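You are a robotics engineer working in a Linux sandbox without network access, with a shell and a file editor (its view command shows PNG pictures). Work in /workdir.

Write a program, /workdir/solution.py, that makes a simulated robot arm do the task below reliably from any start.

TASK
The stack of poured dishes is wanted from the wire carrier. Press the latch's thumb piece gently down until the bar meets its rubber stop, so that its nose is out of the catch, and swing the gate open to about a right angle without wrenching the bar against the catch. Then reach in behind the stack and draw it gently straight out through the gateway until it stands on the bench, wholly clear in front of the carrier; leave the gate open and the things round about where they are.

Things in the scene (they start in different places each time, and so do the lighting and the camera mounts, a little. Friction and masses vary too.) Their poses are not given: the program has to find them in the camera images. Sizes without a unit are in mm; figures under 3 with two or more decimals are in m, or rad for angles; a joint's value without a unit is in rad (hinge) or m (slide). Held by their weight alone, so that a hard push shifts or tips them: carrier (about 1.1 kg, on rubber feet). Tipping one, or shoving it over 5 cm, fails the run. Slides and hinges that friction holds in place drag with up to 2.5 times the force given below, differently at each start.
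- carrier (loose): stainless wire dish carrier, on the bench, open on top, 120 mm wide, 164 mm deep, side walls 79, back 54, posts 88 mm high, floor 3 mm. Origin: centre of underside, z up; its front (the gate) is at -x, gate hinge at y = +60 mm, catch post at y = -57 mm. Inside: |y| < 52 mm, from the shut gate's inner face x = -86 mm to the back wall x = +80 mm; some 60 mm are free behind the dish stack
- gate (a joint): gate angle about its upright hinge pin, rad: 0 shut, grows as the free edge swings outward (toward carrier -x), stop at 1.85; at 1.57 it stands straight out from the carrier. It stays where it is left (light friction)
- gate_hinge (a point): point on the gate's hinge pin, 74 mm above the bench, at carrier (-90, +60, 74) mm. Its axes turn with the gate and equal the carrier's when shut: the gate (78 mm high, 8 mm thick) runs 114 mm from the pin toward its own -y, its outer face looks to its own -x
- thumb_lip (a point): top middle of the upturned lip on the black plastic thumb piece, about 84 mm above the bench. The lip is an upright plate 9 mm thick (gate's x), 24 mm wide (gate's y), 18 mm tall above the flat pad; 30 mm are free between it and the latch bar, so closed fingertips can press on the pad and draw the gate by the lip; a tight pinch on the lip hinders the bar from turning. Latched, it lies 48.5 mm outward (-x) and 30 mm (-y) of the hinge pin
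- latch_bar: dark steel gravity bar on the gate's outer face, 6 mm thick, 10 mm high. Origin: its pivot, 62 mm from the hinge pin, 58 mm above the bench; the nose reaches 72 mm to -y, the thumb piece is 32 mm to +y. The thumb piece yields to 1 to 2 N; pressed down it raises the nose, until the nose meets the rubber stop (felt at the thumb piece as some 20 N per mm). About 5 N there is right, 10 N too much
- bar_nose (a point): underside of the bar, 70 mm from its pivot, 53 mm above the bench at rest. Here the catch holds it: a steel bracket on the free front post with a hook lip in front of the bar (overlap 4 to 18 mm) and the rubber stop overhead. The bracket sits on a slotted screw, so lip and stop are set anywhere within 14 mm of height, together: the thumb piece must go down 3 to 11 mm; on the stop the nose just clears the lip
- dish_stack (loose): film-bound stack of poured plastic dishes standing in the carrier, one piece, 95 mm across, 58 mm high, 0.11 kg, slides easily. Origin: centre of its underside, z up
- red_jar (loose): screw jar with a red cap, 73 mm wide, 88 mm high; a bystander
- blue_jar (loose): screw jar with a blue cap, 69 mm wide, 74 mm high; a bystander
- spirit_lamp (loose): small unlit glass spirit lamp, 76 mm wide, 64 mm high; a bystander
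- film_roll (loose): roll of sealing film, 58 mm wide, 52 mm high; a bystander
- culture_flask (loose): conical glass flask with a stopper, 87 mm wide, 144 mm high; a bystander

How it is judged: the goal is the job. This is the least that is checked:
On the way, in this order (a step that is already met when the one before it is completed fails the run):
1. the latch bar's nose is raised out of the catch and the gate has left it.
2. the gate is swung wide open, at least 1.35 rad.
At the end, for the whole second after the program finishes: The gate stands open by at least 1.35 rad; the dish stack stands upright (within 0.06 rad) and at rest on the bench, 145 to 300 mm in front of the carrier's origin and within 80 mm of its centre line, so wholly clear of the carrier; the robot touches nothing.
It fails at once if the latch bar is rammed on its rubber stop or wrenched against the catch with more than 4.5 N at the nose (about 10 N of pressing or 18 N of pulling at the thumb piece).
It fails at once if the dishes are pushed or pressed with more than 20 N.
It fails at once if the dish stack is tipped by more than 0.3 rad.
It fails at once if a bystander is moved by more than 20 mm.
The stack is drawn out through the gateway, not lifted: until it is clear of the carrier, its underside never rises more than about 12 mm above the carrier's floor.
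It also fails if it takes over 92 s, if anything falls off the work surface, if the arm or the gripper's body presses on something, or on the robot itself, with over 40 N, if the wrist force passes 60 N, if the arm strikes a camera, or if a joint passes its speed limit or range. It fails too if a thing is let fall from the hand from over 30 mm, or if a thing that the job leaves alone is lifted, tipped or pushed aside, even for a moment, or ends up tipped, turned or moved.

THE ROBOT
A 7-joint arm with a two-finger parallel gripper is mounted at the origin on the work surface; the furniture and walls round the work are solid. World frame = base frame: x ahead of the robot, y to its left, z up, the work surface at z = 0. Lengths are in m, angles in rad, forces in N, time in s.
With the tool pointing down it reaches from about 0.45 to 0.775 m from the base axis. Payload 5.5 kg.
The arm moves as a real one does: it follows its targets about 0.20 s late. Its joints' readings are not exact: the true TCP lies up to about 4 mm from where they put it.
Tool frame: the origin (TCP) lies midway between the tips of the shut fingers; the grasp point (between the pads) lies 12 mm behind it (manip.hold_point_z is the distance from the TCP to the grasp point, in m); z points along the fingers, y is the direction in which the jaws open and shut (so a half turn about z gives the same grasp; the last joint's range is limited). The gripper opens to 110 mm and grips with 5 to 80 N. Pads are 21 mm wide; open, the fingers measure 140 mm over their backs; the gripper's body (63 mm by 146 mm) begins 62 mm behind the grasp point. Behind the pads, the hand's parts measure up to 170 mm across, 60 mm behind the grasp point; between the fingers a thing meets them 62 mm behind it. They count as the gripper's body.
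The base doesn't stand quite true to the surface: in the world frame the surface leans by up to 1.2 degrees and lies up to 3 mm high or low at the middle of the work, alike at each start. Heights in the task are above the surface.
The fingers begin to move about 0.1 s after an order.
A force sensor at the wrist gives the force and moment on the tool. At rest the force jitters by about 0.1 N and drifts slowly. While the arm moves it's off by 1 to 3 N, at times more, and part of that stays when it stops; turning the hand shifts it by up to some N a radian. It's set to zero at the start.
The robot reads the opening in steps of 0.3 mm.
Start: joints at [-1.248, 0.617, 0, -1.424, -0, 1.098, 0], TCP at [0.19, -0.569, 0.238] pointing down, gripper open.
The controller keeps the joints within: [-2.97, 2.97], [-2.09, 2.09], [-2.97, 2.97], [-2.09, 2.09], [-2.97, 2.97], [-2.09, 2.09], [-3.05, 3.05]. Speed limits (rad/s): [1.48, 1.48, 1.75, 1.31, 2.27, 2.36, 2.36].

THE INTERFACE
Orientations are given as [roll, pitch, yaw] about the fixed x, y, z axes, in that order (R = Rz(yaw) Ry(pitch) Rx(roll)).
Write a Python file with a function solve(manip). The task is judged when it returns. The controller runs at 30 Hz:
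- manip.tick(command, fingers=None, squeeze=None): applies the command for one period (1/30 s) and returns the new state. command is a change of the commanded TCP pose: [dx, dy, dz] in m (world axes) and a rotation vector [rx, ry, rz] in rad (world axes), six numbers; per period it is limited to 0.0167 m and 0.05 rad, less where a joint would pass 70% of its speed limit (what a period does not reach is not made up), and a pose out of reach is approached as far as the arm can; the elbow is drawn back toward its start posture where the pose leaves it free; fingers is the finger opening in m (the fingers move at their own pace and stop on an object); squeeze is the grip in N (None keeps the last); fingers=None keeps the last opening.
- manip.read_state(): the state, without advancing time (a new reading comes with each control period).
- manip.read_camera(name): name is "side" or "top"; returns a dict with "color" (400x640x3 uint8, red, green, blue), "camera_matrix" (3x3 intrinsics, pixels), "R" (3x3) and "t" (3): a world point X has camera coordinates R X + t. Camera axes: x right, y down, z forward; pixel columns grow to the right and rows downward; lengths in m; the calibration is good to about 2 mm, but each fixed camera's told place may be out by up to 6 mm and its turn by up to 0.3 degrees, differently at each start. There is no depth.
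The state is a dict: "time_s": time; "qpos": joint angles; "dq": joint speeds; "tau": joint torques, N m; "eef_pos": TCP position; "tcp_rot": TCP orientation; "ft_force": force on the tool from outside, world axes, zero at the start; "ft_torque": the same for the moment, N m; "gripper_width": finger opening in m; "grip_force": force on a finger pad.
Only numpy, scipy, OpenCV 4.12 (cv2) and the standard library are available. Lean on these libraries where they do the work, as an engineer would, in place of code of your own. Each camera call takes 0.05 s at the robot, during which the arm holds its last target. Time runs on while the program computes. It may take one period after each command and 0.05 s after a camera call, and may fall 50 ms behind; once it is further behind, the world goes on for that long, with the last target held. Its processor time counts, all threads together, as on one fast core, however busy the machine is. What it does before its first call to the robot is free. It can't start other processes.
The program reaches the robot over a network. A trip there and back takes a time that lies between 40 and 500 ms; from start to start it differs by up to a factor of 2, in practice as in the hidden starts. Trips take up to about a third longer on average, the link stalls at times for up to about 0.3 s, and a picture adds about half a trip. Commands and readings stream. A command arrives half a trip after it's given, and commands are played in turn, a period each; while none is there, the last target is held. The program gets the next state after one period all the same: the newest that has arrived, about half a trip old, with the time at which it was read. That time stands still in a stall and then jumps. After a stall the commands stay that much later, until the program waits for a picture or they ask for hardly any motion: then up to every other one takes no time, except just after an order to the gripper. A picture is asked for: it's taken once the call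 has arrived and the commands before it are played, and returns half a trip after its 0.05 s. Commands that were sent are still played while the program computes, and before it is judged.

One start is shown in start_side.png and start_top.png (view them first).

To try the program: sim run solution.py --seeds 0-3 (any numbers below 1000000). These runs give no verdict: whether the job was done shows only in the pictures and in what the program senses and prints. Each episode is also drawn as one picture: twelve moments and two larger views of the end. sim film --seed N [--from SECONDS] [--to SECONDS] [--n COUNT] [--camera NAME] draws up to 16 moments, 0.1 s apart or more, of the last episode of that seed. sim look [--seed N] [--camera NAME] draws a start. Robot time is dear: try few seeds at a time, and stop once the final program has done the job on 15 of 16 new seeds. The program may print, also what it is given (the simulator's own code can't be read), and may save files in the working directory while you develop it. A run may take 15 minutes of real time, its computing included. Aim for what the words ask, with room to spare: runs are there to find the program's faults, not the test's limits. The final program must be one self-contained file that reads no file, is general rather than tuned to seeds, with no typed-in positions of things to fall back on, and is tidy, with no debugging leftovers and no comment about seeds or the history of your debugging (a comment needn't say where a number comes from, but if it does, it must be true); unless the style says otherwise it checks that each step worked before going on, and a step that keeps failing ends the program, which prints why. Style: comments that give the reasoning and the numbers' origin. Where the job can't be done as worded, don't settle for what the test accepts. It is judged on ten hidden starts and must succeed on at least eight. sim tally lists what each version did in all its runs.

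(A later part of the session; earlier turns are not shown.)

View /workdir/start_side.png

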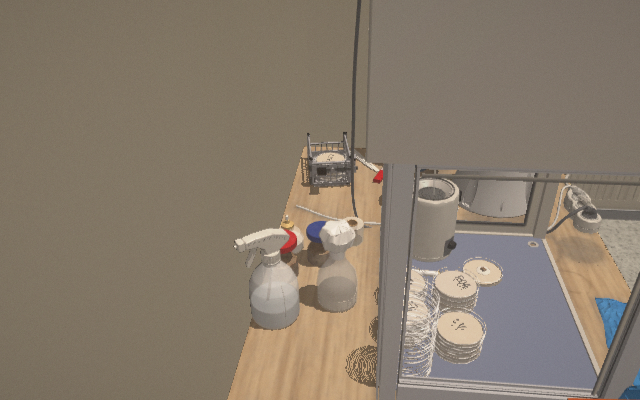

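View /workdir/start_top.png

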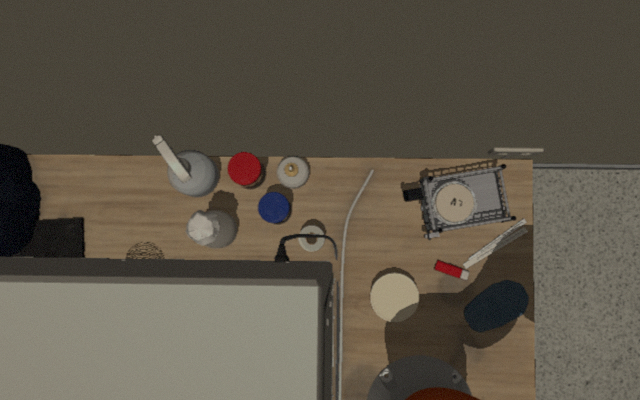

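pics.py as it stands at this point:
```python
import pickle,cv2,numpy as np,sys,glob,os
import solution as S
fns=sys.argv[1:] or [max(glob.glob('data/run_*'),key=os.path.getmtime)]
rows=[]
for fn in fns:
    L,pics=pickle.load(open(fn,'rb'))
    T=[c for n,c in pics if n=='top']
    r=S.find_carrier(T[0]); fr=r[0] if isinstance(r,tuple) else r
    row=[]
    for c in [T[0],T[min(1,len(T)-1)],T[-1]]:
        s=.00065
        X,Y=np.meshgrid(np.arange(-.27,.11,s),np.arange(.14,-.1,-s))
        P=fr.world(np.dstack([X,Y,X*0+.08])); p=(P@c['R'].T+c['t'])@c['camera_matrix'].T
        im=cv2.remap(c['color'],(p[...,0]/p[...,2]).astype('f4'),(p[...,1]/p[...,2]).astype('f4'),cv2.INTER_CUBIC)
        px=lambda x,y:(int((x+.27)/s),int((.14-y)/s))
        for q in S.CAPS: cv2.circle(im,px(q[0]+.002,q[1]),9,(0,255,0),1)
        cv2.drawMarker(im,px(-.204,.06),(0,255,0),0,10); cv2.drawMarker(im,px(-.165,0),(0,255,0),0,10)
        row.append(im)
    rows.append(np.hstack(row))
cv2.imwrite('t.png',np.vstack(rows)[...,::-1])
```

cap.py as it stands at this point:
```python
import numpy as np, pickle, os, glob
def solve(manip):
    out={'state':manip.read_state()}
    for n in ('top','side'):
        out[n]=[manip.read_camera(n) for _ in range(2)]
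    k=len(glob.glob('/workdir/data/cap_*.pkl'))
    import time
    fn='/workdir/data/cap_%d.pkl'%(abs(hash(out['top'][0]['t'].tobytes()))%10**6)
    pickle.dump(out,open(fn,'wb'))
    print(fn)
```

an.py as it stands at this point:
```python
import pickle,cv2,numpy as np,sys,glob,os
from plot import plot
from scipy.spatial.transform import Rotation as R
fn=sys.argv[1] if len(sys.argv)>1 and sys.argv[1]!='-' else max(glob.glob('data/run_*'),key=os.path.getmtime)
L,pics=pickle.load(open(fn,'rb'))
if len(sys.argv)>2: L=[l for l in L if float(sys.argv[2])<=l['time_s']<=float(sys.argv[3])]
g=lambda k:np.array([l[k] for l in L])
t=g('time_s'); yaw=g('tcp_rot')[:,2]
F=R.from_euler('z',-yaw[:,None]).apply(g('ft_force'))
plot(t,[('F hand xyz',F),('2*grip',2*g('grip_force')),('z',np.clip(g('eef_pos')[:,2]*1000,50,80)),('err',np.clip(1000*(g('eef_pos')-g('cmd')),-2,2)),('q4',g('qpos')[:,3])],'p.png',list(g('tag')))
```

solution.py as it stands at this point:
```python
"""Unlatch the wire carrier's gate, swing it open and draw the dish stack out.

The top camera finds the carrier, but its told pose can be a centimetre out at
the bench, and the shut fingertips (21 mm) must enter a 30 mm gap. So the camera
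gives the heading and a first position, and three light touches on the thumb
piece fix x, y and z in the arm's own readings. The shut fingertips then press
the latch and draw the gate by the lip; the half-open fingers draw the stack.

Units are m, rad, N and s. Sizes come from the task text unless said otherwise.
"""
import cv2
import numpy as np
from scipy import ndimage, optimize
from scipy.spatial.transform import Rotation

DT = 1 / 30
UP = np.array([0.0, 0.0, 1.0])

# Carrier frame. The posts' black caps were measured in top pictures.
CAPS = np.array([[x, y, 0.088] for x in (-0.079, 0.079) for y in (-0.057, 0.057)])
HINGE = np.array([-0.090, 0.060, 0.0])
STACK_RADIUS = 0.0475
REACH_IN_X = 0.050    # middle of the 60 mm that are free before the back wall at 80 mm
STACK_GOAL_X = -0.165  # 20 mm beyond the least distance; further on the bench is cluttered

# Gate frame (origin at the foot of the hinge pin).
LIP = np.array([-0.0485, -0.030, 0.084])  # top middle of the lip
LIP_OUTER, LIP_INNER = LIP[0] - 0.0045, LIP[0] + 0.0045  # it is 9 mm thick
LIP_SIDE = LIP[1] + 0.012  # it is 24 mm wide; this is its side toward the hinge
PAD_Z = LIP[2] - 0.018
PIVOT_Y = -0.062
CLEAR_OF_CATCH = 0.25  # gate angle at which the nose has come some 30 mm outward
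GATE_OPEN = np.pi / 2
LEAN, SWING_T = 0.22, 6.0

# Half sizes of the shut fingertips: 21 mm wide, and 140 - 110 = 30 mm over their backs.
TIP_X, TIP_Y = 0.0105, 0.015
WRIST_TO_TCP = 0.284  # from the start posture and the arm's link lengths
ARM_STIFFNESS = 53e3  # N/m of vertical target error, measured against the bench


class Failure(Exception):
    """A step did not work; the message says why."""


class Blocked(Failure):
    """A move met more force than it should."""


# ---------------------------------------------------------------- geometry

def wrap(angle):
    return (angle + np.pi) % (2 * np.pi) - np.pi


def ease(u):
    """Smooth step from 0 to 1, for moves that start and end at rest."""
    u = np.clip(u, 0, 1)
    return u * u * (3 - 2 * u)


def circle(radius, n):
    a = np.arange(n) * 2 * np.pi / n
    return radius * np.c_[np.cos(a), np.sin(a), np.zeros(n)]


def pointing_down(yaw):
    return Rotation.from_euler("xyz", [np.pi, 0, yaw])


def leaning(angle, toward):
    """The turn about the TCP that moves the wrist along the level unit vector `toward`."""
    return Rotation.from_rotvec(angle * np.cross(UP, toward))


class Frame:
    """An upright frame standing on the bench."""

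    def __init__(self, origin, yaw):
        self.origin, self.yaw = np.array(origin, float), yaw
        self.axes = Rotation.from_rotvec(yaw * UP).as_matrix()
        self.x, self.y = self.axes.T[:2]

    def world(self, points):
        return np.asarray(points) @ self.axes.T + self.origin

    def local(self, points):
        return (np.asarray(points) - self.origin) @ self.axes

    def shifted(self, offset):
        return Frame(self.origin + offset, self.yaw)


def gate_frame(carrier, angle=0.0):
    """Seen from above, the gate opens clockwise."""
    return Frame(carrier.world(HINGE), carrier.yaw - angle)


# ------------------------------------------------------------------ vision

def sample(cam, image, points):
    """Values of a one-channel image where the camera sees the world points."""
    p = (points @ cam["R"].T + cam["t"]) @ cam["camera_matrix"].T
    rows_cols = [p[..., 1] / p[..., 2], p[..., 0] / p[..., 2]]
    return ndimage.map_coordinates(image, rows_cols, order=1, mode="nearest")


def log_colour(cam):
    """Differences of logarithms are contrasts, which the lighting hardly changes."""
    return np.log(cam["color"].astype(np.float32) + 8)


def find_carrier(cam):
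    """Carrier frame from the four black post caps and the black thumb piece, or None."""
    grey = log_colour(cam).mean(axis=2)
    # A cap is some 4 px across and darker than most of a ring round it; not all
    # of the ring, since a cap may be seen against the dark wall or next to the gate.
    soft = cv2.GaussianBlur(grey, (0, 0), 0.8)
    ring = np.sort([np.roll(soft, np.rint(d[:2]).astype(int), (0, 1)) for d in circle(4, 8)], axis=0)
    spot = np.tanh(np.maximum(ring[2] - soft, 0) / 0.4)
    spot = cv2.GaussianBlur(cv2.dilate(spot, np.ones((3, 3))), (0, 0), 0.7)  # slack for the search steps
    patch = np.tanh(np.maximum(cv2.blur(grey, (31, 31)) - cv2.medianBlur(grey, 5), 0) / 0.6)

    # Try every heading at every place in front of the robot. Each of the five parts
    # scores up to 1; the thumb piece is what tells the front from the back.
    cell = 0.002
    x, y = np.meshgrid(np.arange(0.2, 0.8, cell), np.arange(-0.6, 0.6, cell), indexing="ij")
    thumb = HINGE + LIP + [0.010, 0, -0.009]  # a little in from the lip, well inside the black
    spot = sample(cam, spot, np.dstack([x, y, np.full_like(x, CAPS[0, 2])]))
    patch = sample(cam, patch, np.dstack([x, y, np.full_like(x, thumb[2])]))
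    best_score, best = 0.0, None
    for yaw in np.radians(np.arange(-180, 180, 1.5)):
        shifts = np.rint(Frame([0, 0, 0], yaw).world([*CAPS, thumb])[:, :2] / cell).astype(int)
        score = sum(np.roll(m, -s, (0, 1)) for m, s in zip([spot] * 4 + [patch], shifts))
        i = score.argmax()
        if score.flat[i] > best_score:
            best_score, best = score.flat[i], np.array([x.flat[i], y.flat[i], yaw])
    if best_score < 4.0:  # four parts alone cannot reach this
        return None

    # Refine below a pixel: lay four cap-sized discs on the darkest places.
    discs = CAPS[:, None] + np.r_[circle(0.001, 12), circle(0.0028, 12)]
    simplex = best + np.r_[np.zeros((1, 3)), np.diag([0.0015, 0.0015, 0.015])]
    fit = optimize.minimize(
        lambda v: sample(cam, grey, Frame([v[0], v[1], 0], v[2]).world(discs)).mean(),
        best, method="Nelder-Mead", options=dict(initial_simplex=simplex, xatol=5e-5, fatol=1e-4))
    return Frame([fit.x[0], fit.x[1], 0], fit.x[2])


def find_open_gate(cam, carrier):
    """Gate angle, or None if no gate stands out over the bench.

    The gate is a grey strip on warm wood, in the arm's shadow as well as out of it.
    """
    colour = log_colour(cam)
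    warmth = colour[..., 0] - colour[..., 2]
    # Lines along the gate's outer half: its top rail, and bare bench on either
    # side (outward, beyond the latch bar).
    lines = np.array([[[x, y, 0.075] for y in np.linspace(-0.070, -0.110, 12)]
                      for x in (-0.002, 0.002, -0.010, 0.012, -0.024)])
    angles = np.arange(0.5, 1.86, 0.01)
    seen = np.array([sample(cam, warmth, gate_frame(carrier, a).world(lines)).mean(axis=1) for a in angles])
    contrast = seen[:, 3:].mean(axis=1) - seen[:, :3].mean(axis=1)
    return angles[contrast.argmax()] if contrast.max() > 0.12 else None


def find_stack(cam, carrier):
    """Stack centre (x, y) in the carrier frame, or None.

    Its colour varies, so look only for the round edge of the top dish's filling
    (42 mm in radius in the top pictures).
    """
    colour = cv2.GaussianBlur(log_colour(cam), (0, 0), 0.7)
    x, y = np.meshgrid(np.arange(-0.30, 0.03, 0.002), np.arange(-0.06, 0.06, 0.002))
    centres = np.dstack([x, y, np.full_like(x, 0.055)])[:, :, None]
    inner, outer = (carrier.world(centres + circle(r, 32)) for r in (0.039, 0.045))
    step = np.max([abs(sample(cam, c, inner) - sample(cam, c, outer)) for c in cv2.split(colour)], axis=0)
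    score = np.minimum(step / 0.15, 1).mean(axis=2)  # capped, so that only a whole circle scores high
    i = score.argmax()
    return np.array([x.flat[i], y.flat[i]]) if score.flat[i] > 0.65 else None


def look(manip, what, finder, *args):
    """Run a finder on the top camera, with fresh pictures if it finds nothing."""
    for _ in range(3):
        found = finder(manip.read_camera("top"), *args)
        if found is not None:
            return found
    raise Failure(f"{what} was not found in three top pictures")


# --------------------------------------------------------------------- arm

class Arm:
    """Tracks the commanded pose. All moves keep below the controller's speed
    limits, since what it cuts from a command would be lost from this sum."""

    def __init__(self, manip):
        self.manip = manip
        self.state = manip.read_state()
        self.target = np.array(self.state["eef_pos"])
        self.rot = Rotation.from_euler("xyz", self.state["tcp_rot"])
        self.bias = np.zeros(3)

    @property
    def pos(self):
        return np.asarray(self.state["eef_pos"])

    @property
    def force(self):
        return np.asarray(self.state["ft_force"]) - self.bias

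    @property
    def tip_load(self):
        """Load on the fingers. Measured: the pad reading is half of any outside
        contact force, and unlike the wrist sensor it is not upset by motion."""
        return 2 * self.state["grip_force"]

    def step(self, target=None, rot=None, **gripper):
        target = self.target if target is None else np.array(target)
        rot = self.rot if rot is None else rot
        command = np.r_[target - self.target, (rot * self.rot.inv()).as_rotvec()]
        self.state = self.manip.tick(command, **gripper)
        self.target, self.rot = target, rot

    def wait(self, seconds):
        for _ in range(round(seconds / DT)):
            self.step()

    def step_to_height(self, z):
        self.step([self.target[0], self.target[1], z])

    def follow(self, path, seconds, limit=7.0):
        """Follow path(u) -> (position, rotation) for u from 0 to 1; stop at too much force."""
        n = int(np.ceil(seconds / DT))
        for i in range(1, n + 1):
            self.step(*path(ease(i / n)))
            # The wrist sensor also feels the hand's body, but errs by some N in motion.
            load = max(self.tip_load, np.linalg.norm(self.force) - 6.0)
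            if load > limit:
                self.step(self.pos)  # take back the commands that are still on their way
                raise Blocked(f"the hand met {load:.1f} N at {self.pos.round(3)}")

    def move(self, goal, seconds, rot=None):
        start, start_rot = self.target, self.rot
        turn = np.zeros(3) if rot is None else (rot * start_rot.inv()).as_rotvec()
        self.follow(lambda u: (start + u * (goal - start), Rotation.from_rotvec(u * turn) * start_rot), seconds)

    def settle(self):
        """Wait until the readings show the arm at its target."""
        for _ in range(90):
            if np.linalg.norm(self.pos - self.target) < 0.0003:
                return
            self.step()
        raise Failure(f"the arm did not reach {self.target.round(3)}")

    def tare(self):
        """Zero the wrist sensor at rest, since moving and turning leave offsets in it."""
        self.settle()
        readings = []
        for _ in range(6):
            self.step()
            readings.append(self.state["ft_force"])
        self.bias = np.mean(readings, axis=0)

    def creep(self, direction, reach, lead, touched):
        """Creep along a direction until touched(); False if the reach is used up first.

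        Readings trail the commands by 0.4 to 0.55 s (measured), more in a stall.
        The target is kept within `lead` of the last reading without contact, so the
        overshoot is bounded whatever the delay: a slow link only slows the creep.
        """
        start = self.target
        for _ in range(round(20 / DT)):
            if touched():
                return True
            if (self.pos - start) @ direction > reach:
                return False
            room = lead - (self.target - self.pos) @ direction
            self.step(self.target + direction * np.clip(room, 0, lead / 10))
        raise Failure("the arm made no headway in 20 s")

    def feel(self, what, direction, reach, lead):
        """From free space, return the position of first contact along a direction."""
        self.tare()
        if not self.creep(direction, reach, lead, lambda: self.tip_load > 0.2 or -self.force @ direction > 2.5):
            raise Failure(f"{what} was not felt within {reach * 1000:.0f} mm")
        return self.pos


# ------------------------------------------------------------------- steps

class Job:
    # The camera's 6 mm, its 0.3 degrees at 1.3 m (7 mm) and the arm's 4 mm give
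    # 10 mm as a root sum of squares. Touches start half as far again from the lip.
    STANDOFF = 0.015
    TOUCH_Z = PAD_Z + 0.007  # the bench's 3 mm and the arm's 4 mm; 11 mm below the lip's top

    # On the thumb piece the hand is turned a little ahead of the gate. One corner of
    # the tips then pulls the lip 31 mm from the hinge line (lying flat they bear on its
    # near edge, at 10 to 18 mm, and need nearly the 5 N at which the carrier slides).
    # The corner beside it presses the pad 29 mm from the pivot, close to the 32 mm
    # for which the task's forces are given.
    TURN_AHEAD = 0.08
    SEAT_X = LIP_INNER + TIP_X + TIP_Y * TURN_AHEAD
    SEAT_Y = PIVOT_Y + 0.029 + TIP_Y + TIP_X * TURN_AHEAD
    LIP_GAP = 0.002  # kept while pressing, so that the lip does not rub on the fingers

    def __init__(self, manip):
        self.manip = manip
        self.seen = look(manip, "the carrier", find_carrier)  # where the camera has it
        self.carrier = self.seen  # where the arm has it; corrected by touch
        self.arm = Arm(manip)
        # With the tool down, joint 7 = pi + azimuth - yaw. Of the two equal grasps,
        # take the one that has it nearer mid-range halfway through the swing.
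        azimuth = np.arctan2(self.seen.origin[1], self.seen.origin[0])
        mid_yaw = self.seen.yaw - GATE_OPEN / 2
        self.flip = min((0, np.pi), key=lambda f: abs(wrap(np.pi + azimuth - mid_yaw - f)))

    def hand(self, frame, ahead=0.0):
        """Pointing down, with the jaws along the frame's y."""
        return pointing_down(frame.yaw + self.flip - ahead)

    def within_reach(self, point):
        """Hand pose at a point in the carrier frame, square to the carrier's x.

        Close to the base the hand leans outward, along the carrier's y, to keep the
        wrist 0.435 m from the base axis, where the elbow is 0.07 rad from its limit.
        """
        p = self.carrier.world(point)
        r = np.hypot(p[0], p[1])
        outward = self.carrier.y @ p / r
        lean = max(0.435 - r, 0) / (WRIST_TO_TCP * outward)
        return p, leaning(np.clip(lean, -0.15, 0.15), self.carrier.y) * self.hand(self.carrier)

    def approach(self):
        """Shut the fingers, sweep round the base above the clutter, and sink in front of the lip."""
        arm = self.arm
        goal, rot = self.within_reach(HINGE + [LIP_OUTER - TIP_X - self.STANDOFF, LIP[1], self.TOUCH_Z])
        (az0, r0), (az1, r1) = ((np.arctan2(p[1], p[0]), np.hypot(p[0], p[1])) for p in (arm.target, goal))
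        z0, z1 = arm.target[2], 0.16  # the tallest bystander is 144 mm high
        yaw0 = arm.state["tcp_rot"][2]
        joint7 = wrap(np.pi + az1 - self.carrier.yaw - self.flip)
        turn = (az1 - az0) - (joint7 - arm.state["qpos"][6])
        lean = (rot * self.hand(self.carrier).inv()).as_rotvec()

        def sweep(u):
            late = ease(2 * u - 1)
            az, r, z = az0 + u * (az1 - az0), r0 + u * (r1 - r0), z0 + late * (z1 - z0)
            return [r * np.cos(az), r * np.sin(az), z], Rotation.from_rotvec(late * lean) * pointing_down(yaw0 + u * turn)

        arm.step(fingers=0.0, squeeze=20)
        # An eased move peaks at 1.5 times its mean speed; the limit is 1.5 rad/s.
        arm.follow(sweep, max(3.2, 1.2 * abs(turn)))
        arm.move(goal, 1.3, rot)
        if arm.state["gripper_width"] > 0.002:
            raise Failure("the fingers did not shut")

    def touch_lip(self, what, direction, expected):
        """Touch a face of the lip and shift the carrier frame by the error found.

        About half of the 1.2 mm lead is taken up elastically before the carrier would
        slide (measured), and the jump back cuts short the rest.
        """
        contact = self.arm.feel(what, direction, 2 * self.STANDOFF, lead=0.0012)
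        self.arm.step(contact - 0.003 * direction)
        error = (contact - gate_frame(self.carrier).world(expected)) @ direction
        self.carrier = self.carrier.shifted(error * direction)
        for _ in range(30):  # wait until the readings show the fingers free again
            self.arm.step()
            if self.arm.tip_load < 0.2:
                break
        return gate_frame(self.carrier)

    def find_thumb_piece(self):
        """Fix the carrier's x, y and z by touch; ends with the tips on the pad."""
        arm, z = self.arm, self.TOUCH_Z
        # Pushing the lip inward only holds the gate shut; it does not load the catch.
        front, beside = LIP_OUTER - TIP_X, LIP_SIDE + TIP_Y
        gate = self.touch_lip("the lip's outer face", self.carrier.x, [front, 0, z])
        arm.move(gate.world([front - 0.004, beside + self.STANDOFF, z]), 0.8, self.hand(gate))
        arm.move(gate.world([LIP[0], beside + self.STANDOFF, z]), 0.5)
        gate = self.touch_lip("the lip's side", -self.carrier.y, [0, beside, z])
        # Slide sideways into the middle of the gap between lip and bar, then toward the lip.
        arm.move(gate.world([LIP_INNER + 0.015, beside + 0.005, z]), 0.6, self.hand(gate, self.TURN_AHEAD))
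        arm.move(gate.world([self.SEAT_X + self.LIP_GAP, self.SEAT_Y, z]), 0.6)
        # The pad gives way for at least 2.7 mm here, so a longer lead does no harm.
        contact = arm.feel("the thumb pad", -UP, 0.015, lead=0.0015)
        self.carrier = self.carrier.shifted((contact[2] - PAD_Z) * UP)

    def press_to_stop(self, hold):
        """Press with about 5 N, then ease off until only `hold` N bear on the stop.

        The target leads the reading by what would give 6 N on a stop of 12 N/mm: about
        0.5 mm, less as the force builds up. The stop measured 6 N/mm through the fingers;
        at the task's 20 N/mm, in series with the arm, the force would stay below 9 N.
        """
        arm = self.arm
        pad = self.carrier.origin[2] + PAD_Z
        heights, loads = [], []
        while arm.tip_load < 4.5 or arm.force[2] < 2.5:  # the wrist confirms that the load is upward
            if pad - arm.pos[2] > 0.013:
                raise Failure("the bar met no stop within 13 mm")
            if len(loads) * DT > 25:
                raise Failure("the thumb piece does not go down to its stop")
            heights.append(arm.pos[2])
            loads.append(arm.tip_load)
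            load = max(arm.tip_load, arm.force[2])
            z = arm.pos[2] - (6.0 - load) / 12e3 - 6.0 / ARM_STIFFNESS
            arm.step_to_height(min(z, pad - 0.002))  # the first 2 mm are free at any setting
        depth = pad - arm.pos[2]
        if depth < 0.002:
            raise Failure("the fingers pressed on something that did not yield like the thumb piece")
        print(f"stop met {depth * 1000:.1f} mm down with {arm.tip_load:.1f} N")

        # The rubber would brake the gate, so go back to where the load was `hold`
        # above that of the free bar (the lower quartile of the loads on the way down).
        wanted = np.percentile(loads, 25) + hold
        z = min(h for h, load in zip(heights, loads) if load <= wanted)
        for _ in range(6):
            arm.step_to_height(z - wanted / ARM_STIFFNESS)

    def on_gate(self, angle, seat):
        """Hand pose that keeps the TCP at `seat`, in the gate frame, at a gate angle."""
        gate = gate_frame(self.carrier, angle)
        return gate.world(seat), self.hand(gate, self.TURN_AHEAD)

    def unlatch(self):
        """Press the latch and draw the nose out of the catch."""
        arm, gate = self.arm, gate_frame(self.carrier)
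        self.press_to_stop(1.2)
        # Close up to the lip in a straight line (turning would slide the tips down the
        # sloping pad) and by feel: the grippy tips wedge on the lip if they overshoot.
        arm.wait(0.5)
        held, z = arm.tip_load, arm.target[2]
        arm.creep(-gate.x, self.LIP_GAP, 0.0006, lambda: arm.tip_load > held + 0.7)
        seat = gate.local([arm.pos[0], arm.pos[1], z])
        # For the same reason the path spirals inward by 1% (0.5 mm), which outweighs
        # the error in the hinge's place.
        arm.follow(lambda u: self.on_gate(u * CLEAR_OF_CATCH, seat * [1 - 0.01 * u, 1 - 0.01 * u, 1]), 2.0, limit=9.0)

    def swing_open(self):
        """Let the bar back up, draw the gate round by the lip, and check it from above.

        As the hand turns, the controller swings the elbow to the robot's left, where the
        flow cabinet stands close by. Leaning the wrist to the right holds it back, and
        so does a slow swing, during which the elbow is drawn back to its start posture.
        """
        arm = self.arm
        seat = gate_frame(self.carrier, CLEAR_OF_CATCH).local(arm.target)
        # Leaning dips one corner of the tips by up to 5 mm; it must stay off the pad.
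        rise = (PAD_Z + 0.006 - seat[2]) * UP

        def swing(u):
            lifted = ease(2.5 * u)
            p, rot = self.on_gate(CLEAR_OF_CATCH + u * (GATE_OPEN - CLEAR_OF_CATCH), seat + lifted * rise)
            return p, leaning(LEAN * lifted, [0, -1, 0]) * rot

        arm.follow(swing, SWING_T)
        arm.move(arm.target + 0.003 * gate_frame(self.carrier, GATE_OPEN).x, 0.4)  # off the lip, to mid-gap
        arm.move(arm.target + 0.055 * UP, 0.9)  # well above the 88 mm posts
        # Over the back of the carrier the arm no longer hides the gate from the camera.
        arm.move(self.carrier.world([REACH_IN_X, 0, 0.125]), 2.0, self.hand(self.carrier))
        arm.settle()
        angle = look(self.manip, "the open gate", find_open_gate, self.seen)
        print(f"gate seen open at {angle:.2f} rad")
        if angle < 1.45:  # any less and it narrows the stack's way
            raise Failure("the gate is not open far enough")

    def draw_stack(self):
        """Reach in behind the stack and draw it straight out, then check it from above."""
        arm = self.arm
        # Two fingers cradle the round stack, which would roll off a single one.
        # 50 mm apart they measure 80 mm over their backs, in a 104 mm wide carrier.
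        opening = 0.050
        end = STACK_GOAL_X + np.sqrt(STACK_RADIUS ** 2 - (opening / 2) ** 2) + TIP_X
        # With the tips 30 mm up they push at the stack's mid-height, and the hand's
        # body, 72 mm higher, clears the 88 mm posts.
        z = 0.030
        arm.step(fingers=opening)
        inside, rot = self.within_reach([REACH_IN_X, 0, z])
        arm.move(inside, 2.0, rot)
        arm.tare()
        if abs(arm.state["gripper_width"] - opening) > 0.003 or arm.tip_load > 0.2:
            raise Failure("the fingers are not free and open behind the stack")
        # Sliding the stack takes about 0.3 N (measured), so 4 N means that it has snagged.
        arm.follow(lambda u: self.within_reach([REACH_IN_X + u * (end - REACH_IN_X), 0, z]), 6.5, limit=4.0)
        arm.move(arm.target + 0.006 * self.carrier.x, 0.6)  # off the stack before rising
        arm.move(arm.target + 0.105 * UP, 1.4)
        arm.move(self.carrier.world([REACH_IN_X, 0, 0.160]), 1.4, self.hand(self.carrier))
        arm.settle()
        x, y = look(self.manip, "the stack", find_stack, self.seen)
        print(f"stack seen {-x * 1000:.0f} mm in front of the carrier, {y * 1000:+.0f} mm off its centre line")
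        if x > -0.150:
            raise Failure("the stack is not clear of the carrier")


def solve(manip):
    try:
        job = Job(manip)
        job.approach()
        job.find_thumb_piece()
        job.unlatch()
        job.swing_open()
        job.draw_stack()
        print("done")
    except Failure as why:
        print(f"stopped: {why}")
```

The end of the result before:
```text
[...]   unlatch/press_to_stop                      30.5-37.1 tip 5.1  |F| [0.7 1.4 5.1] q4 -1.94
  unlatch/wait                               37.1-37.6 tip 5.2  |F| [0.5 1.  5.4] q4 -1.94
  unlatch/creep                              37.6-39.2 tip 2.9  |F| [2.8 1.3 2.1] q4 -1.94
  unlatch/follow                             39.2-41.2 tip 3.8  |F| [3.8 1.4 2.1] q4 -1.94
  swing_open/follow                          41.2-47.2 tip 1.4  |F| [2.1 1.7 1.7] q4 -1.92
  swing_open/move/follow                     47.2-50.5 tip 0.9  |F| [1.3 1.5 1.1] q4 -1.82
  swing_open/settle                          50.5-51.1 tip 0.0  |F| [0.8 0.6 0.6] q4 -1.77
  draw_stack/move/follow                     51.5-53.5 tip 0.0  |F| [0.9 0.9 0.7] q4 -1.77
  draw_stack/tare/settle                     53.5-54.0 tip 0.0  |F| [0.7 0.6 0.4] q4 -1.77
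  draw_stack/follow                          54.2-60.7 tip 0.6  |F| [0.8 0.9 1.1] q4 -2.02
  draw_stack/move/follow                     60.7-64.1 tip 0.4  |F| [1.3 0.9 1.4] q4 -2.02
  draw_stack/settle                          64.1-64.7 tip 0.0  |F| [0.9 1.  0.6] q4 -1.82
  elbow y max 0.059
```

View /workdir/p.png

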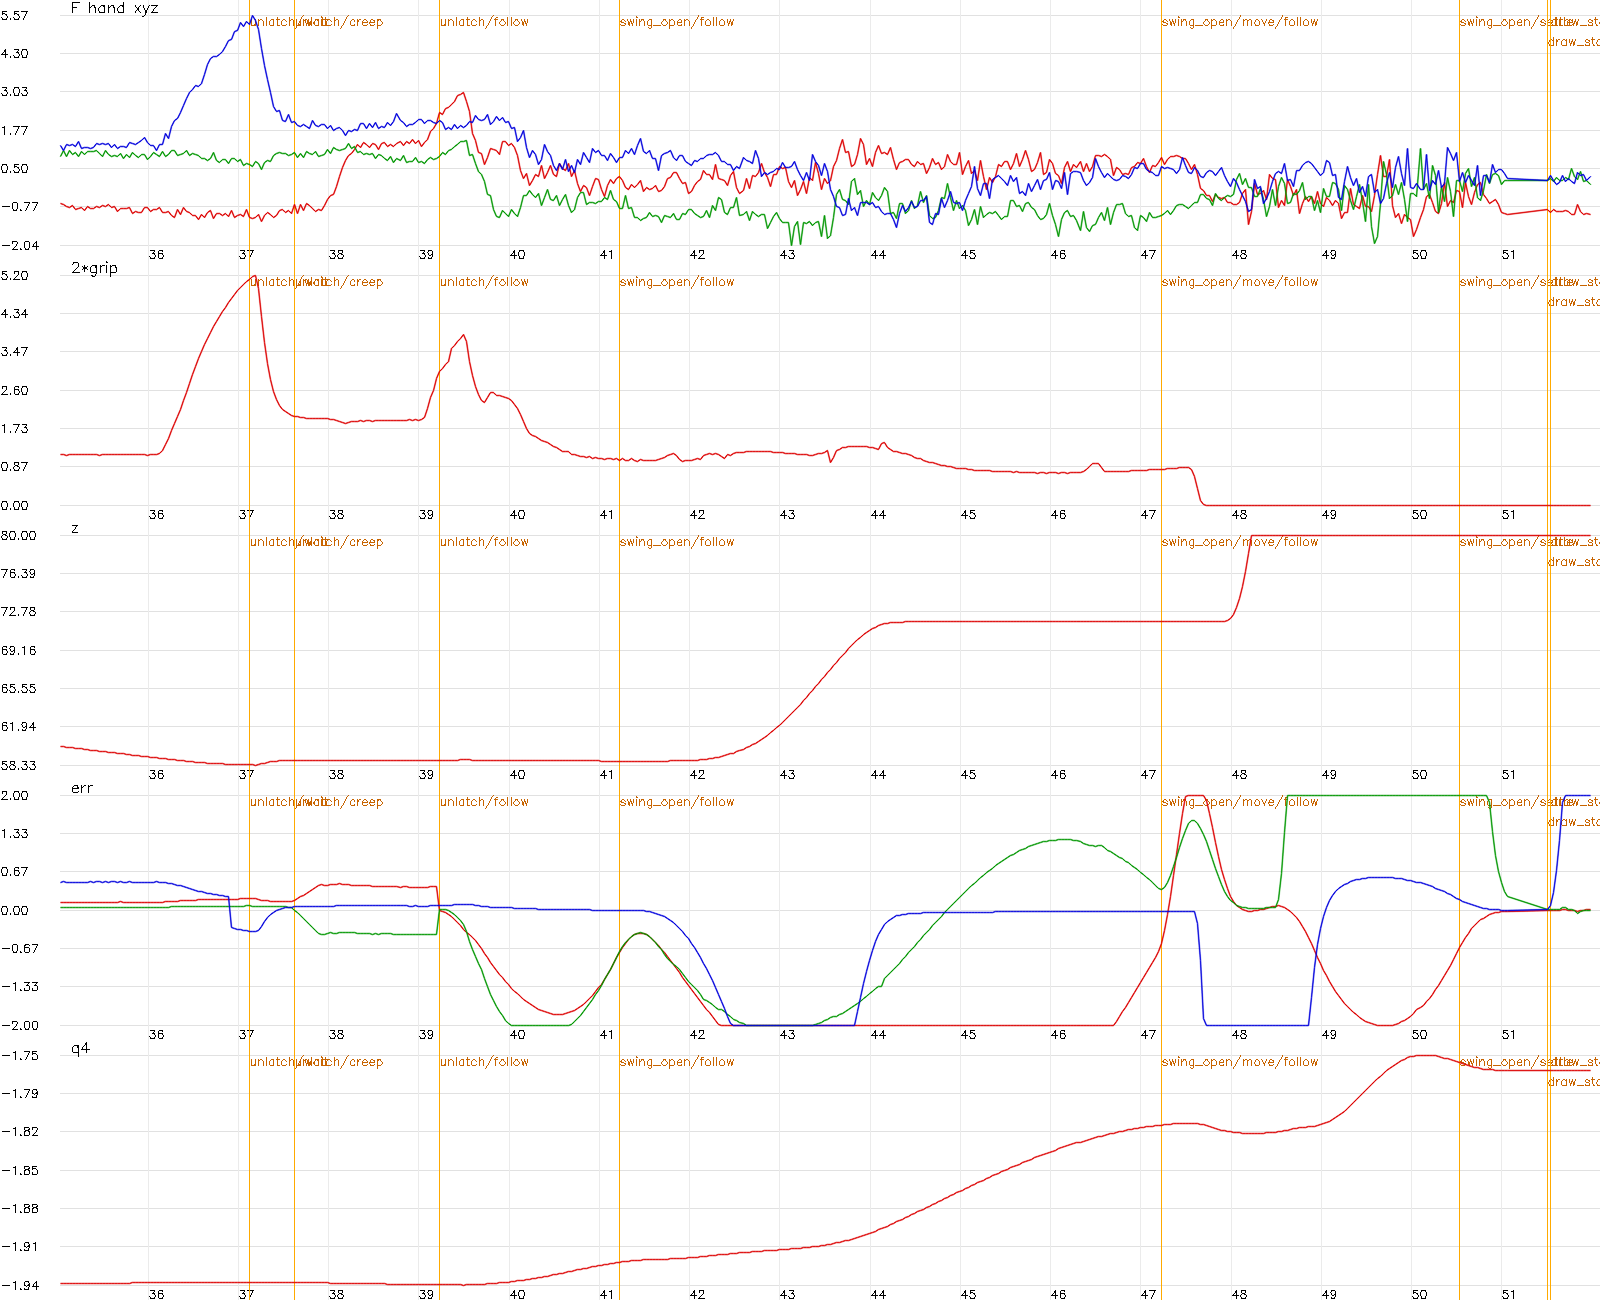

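```bash
cd /workdir; python3 pics.py; cp t.png t1.png; (cat solution.py; cat <<'E'

def _half(self,hold):
    self.arm.move(np.r_[self.arm.target[:2], self.carrier.origin[2]+PAD_Z-0.004],1.5); self.arm.wait(.5)
Job.press_to_stop=_half
def _stop(self):
    self.arm.wait(1); self.arm.move(self.arm.target+.06*UP,2); self.arm.move(self.carrier.world([.08,0,.16]),2); self.manip.read_camera('top'); raise Failure('test over')
Job.swing_open=_stop
E
cat wrap.py) > dev.py; sim run dev.py --seeds 3 | tee out.txt; python3 an.py - 27 38; python3 pics.py; python3 -c "
import cv2,numpy as np; cv2.imwrite('t.png',np.vstack([cv2.imread('t1.png'),cv2.imread('t.png')]))"
```

View /workdir/p.png

View /workdir/t.png

```text
seed 3: ran (41.52 s)
  peaks (forces smoothed over 0.04 s; joint_speed as a share of its limit): {'wrist_N': 4.49, 'joint_speed': 0.27}
  printed:
    stopped: test over
    /workdir/data/run_199167.pkl
seed 3 drawn, picture: /workdir/pics/film_18_3.png
1 run
```

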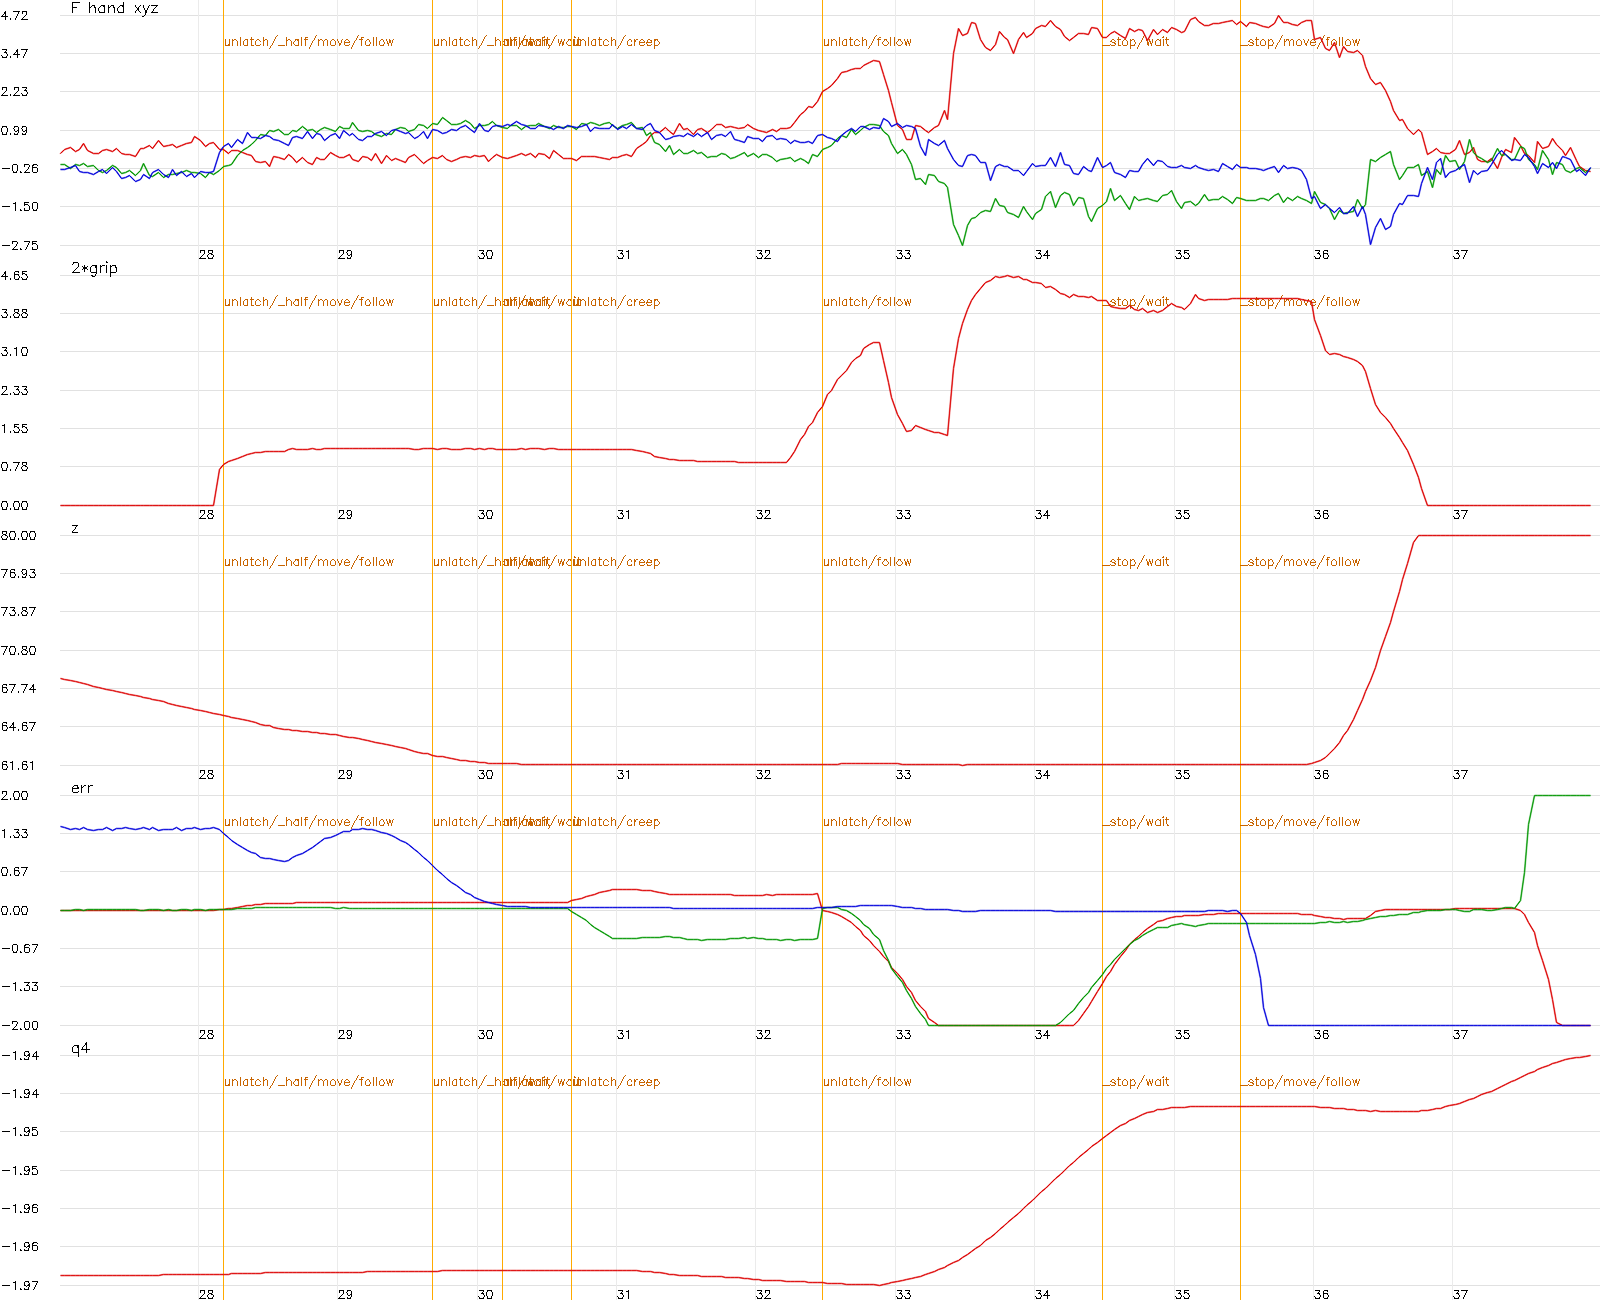

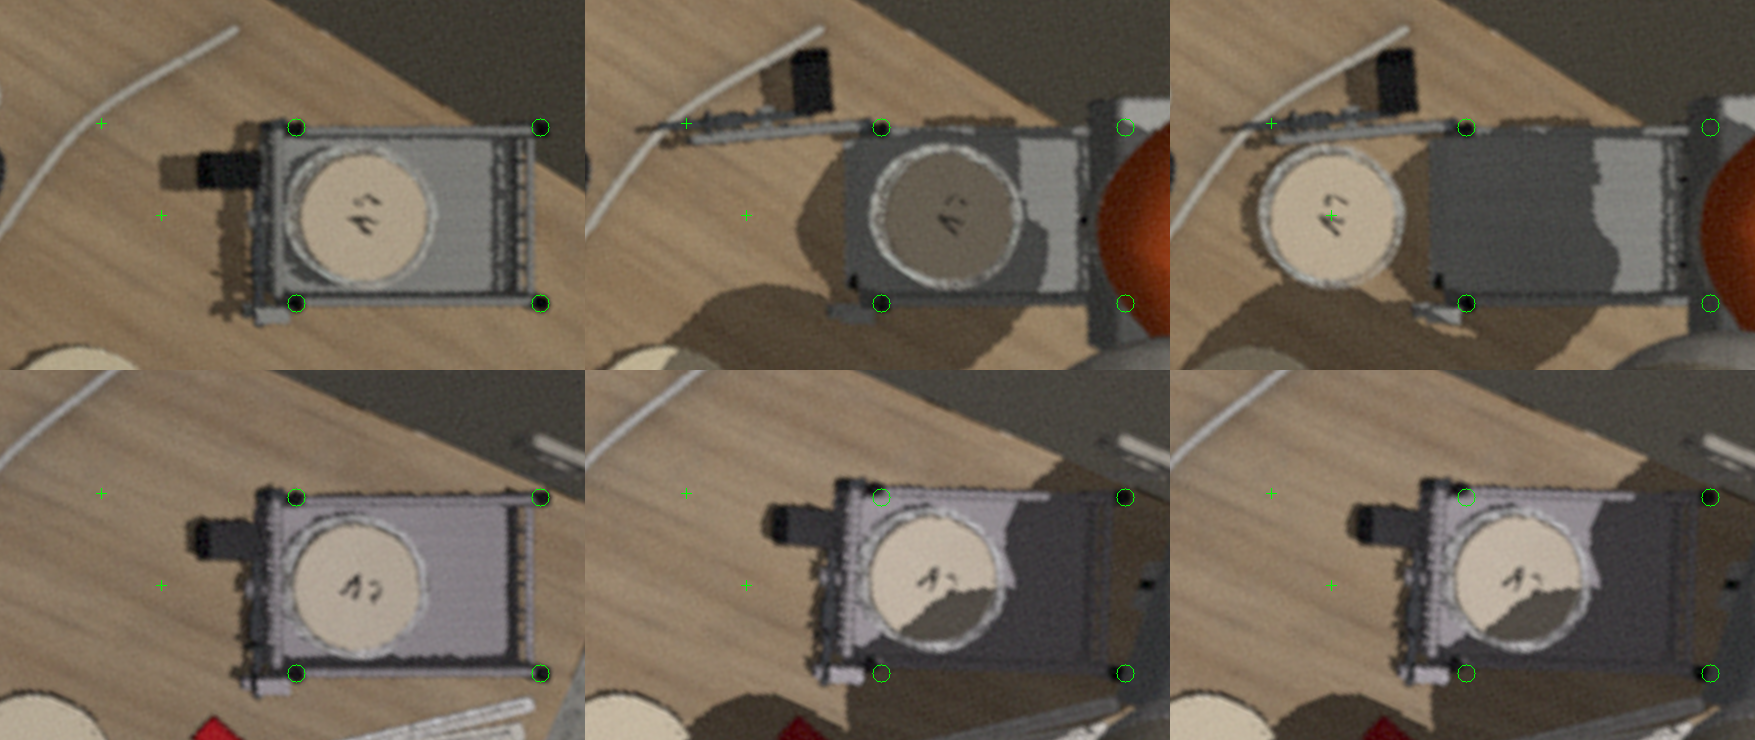

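```bash
cd /workdir; python3 - <<'E'
s=open('solution.py').read()
s=s.replace('''CLEAR_OF_CATCH = 0.25  # gate angle at which the nose has come some 30 mm outward
GATE_OPEN = np.pi / 2
LEAN, SWING_T = 0.22, 6.0
''','''CATCH_PLAY = 0.03  # gate angle at which a caught nose meets the hook (measured)
CLEAR_OF_CATCH = 0.15  # gate angle at which the nose has come 20 mm outward
SWING = np.pi / 2 + 0.11  # the gate ends about 0.09 rad behind the leaning hand (measured)
''').replace("GATE_OPEN","SWING")
s=s.replace("# from the start posture and the arm's link lengths","# fitted to the arm's joint and TCP readings")
s=s.replace('''Measured: the pad reading is half of any outside
        contact force, and unlike the wrist sensor it is not upset by motion."""''','''Measured: the pad reading is half the force with which
        the tips bear on a thing, and unlike the wrist sensor it is not upset by motion."""''')
s=s.replace('''    # the tips then pulls the lip 31 mm from the hinge line (lying flat they bear on its
    # near edge, at 10 to 18 mm, and need nearly the 5 N at which the carrier slides).
''','''    # the tips then pulls the lip with a 31 mm lever, rather than 18 mm at its near edge.
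''')
s=s.replace('''ease off until only `hold` N bear on the stop.
''','''ease off until only `hold` N bear on the stop.
        Returns the load that the free bar puts on the fingers.
''').replace("the force would stay below 9 N.","the force could reach only about 8 N.")
s=s.replace('''        wanted = np.percentile(loads, 25) + hold
        z = min(h for h, load in zip(heights, loads) if load <= wanted)
        for _ in range(6):
            arm.step_to_height(z - wanted / ARM_STIFFNESS)
''','''        free_bar = np.percentile(loads, 25)
        z = min(h for h, load in zip(heights, loads) if load <= free_bar + hold)
        arm.step_to_height(z - (free_bar + hold) / ARM_STIFFNESS)
        arm.wait(0.7)  # until the readings show it
        return free_bar
''')
a=s.index('    def unlatch('); b=s.index('    def swing_open(')
s=s[:a]+'''    def unlatch(self):
        """Press the latch and draw the nose out of the catch; once more, firmer, if it sticks."""
        arm = self.arm
        for hold in (1.2, 2.5):
            free_bar = self.press_to_stop(hold)
            # Close up to the lip in a straight line (turning would slide the tips down the
            # sloping pad) and by feel: the grippy tips wedge on the lip if they overshoot.
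            gate, held, z = gate_frame(self.carrier), arm.tip_load, arm.target[2]
            arm.creep(-gate.x, self.LIP_GAP, 0.0006, lambda: arm.tip_load > held + 0.7)
            seat = gate.local([arm.pos[0], arm.pos[1], z])
            # Against wedging, too, the path spirals inward by 0.3 mm: more than an error
            # of 1 mm in the hinge's place can carry it outward.
            inward = -0.0003 * np.r_[seat[:2], 0] / np.hypot(*seat[:2])
            arm.follow(lambda u: self.on_gate(u * CLEAR_OF_CATCH, seat + u * inward), 1.6, limit=9.0)
            arm.wait(0.6)
            # A free gate adds next to nothing to the bar's load; a caught one adds
            # about 3 N, at which the carrier slides along (both measured).
            pull = arm.tip_load - free_bar
            if pull < 2.0:
                print(f"nose out of the catch, {pull:+.1f} N on the lip")
                return
            print(f"nose still caught, {pull:+.1f} N on the lip")
            drag = arm.target - gate_frame(self.carrier, CATCH_PLAY).world(seat)
            self.carrier, self.seen = self.carrier.shifted(drag), self.seen.shifted(drag)
            goal, rot = self.on_gate(0, seat + [self.LIP_GAP / 2, 0, 0.002])  # off the lip and the stop
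            arm.move(goal, 0.8, rot)
            arm.wait(0.6)
        raise Failure("the nose does not come out of the catch")

'''+s[b:]
s=s.replace("leaning(LEAN * lifted","leaning(0.22 * lifted").replace("arm.follow(swing, SWING_T)","arm.follow(swing, 6.5)")
s=s.replace('''        so does a slow swing, during which the elbow is drawn back to its start posture.
''','''        so does a slow swing, during which the elbow is drawn back to its start posture.
        In a model of the controller, 0.22 rad and about 6 s keep it 45 mm further off than
        an upright, quick swing, and some 20 mm clear with the carrier at its nearest.
''')
s=s.replace("by up to 5 mm; it must","by up to 4 mm; it must")
s=s.replace('''class Blocked(Failure):
    """A move met more force than it should."""


''','').replace("raise Blocked(","raise Failure(")
s=s.replace("score = np.minimum(step / 0.15, 1).mean(axis=2)  # capped,","score = np.tanh(step / 0.15).mean(axis=2)  # capped,")
open('solution.py','w').write(s)
E
cat > vis.py <<'E'
import pickle,glob,numpy as np,re,sys
src=open('solution.py').read()
src=src.replace("    if best_score < ","    D['c']=best_score\n    if best_score < ").replace("        i = score.argmax()\n        if score.flat","        i = score.argmax(); D.setdefault('all',[]).append((yaw,score.flat[i]))\n        if score.flat")
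src=src.replace("    return angles[contrast","    D['g']=contrast.max()\n    return angles[contrast").replace("    return np.array([x.flat[i], y.flat[i]]) if","    D['s']=score.flat[i]; D['s2']=score[np.hypot(x-x.flat[i],y-y.flat[i])>.02].max()\n    return np.array([x.flat[i], y.flat[i]]) if")
D={}; ns={'D':D}; exec(src,ns)
def car(c):
    D['all']=[]; fr=ns['find_carrier'](c); A=np.array(D['all']); y=A[A[:,1].argmax(),0]
    return fr,'carrier %.2f / %.2f'%(D['c'],A[abs(ns['wrap'](A[:,0]-y))>.2,1].max())
for f in (glob.glob('data/cap_*') if len(sys.argv)<2 else []):
    c=pickle.load(open(f,'rb'))['top'][0]; fr,t=car(c); g=ns['find_open_gate'](c,fr); s=ns['find_stack'](c,fr); print(t,'shut gate %.2f'%D['g'],s,'%.2f'%D['s'])
for f in sys.argv[1:] or glob.glob('data/run_*'):
    T=[c for n,c in pickle.load(open(f,'rb'))[1] if n=='top']; fr,t=car(T[0])
    if len(T)<3: continue
    g=ns['find_open_gate'](T[1],fr); s=ns['find_stack'](T[-1],fr); print(f,t,'gate %.2f %.2f'%(g,D['g']),s,'%.2f / %.2f'%(D['s'],D['s2']))
E
python3 vis.py
```

```text
carrier 4.77 / 3.97 shut gate 0.02 [-0.28   0.026] 0.71
carrier 4.87 / 3.95 shut gate 0.06 [-0.1    0.038] 0.74
carrier 4.88 / 3.90 shut gate 0.03 [-0.028  0.002] 0.90
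carrier 4.71 / 3.94 shut gate 0.08 [-0.03   0.004] 0.81
carrier 4.90 / 3.98 shut gate 0.04 [-0.026  0.004] 0.78
carrier 4.85 / 3.99 shut gate 0.02 [-0.03  -0.002] 0.85
carrier 4.65 / 3.95 shut gate 0.08 [-0.116  0.058] 0.73
carrier 4.72 / 3.93 shut gate 0.03 [-0.026  0.006] 0.80
carrier 4.56 / 3.94 shut gate 0.01 [-0.032 -0.004] 0.82
carrier 4.50 / 3.87 shut gate 0.03 [-0.048  0.022] 0.67
data/run_197323.pkl carrier 4.85 / 3.99 gate 1.48 0.30 [-0.16  -0.004] 0.90 / 0.67
data/run_176147.pkl carrier 4.71 / 3.94 gate 1.57 0.31 [-0.16   0.004] 0.86 / 0.67
data/run_207828.pkl carrier 4.88 / 3.90 gate 1.57 0.35 [-0.162  0.002] 0.89 / 0.70
```

```bash
cd /workdir; python3 - <<'E'
s=open('solution.py').read()
a=s.index('    inner, outer = (carrier.world'); b=s.index('    i = score.argmax()\n    return np.array([x.flat')
s=s[:a]+'''    rings = np.array([[sample(cam, c, points) for c in cv2.split(colour)]
                      for points in (carrier.world(centres + circle(r, 24)) for r in (0.030, 0.038, 0.045))])
    # Plain inside, and a step at the edge; capped, so that only a whole circle scores high.
    inside, edge = np.tanh(abs(np.diff(rings, axis=0)).max(axis=1) / 0.15).mean(axis=-1)
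    score = edge - inside
'''+s[b:]
s=s.replace("score.flat[i] > 0.65","score.flat[i] > 0.45")
open('solution.py','w').write(s)
E
python3 vis.py
```

```text
carrier 4.77 / 3.97 shut gate 0.02 [-0.024 -0.004] 0.54
carrier 4.87 / 3.95 shut gate 0.06 [-2.80000000e-02  5.55111512e-17] 0.51
carrier 4.88 / 3.90 shut gate 0.03 [-0.03   0.002] 0.73
carrier 4.71 / 3.94 shut gate 0.08 [-0.03   0.004] 0.69
carrier 4.90 / 3.98 shut gate 0.04 [-0.026  0.004] 0.71
carrier 4.85 / 3.99 shut gate 0.02 [-0.03  -0.002] 0.71
carrier 4.65 / 3.95 shut gate 0.08 [-3.40000000e-02  5.55111512e-17] 0.48
carrier 4.72 / 3.93 shut gate 0.03 [-0.028  0.004] 0.66
carrier 4.56 / 3.94 shut gate 0.01 [-0.032 -0.004] 0.64
carrier 4.50 / 3.87 shut gate 0.03 [-2.60000000e-02  5.55111512e-17] 0.54
data/run_197323.pkl carrier 4.85 / 3.99 gate 1.48 0.30 [-0.162 -0.002] 0.72 / 0.29
data/run_176147.pkl carrier 4.71 / 3.94 gate 1.57 0.31 [-0.162  0.002] 0.71 / 0.32
data/run_207828.pkl carrier 4.88 / 3.90 gate 1.57 0.35 [-0.164  0.002] 0.65 / 0.29
```

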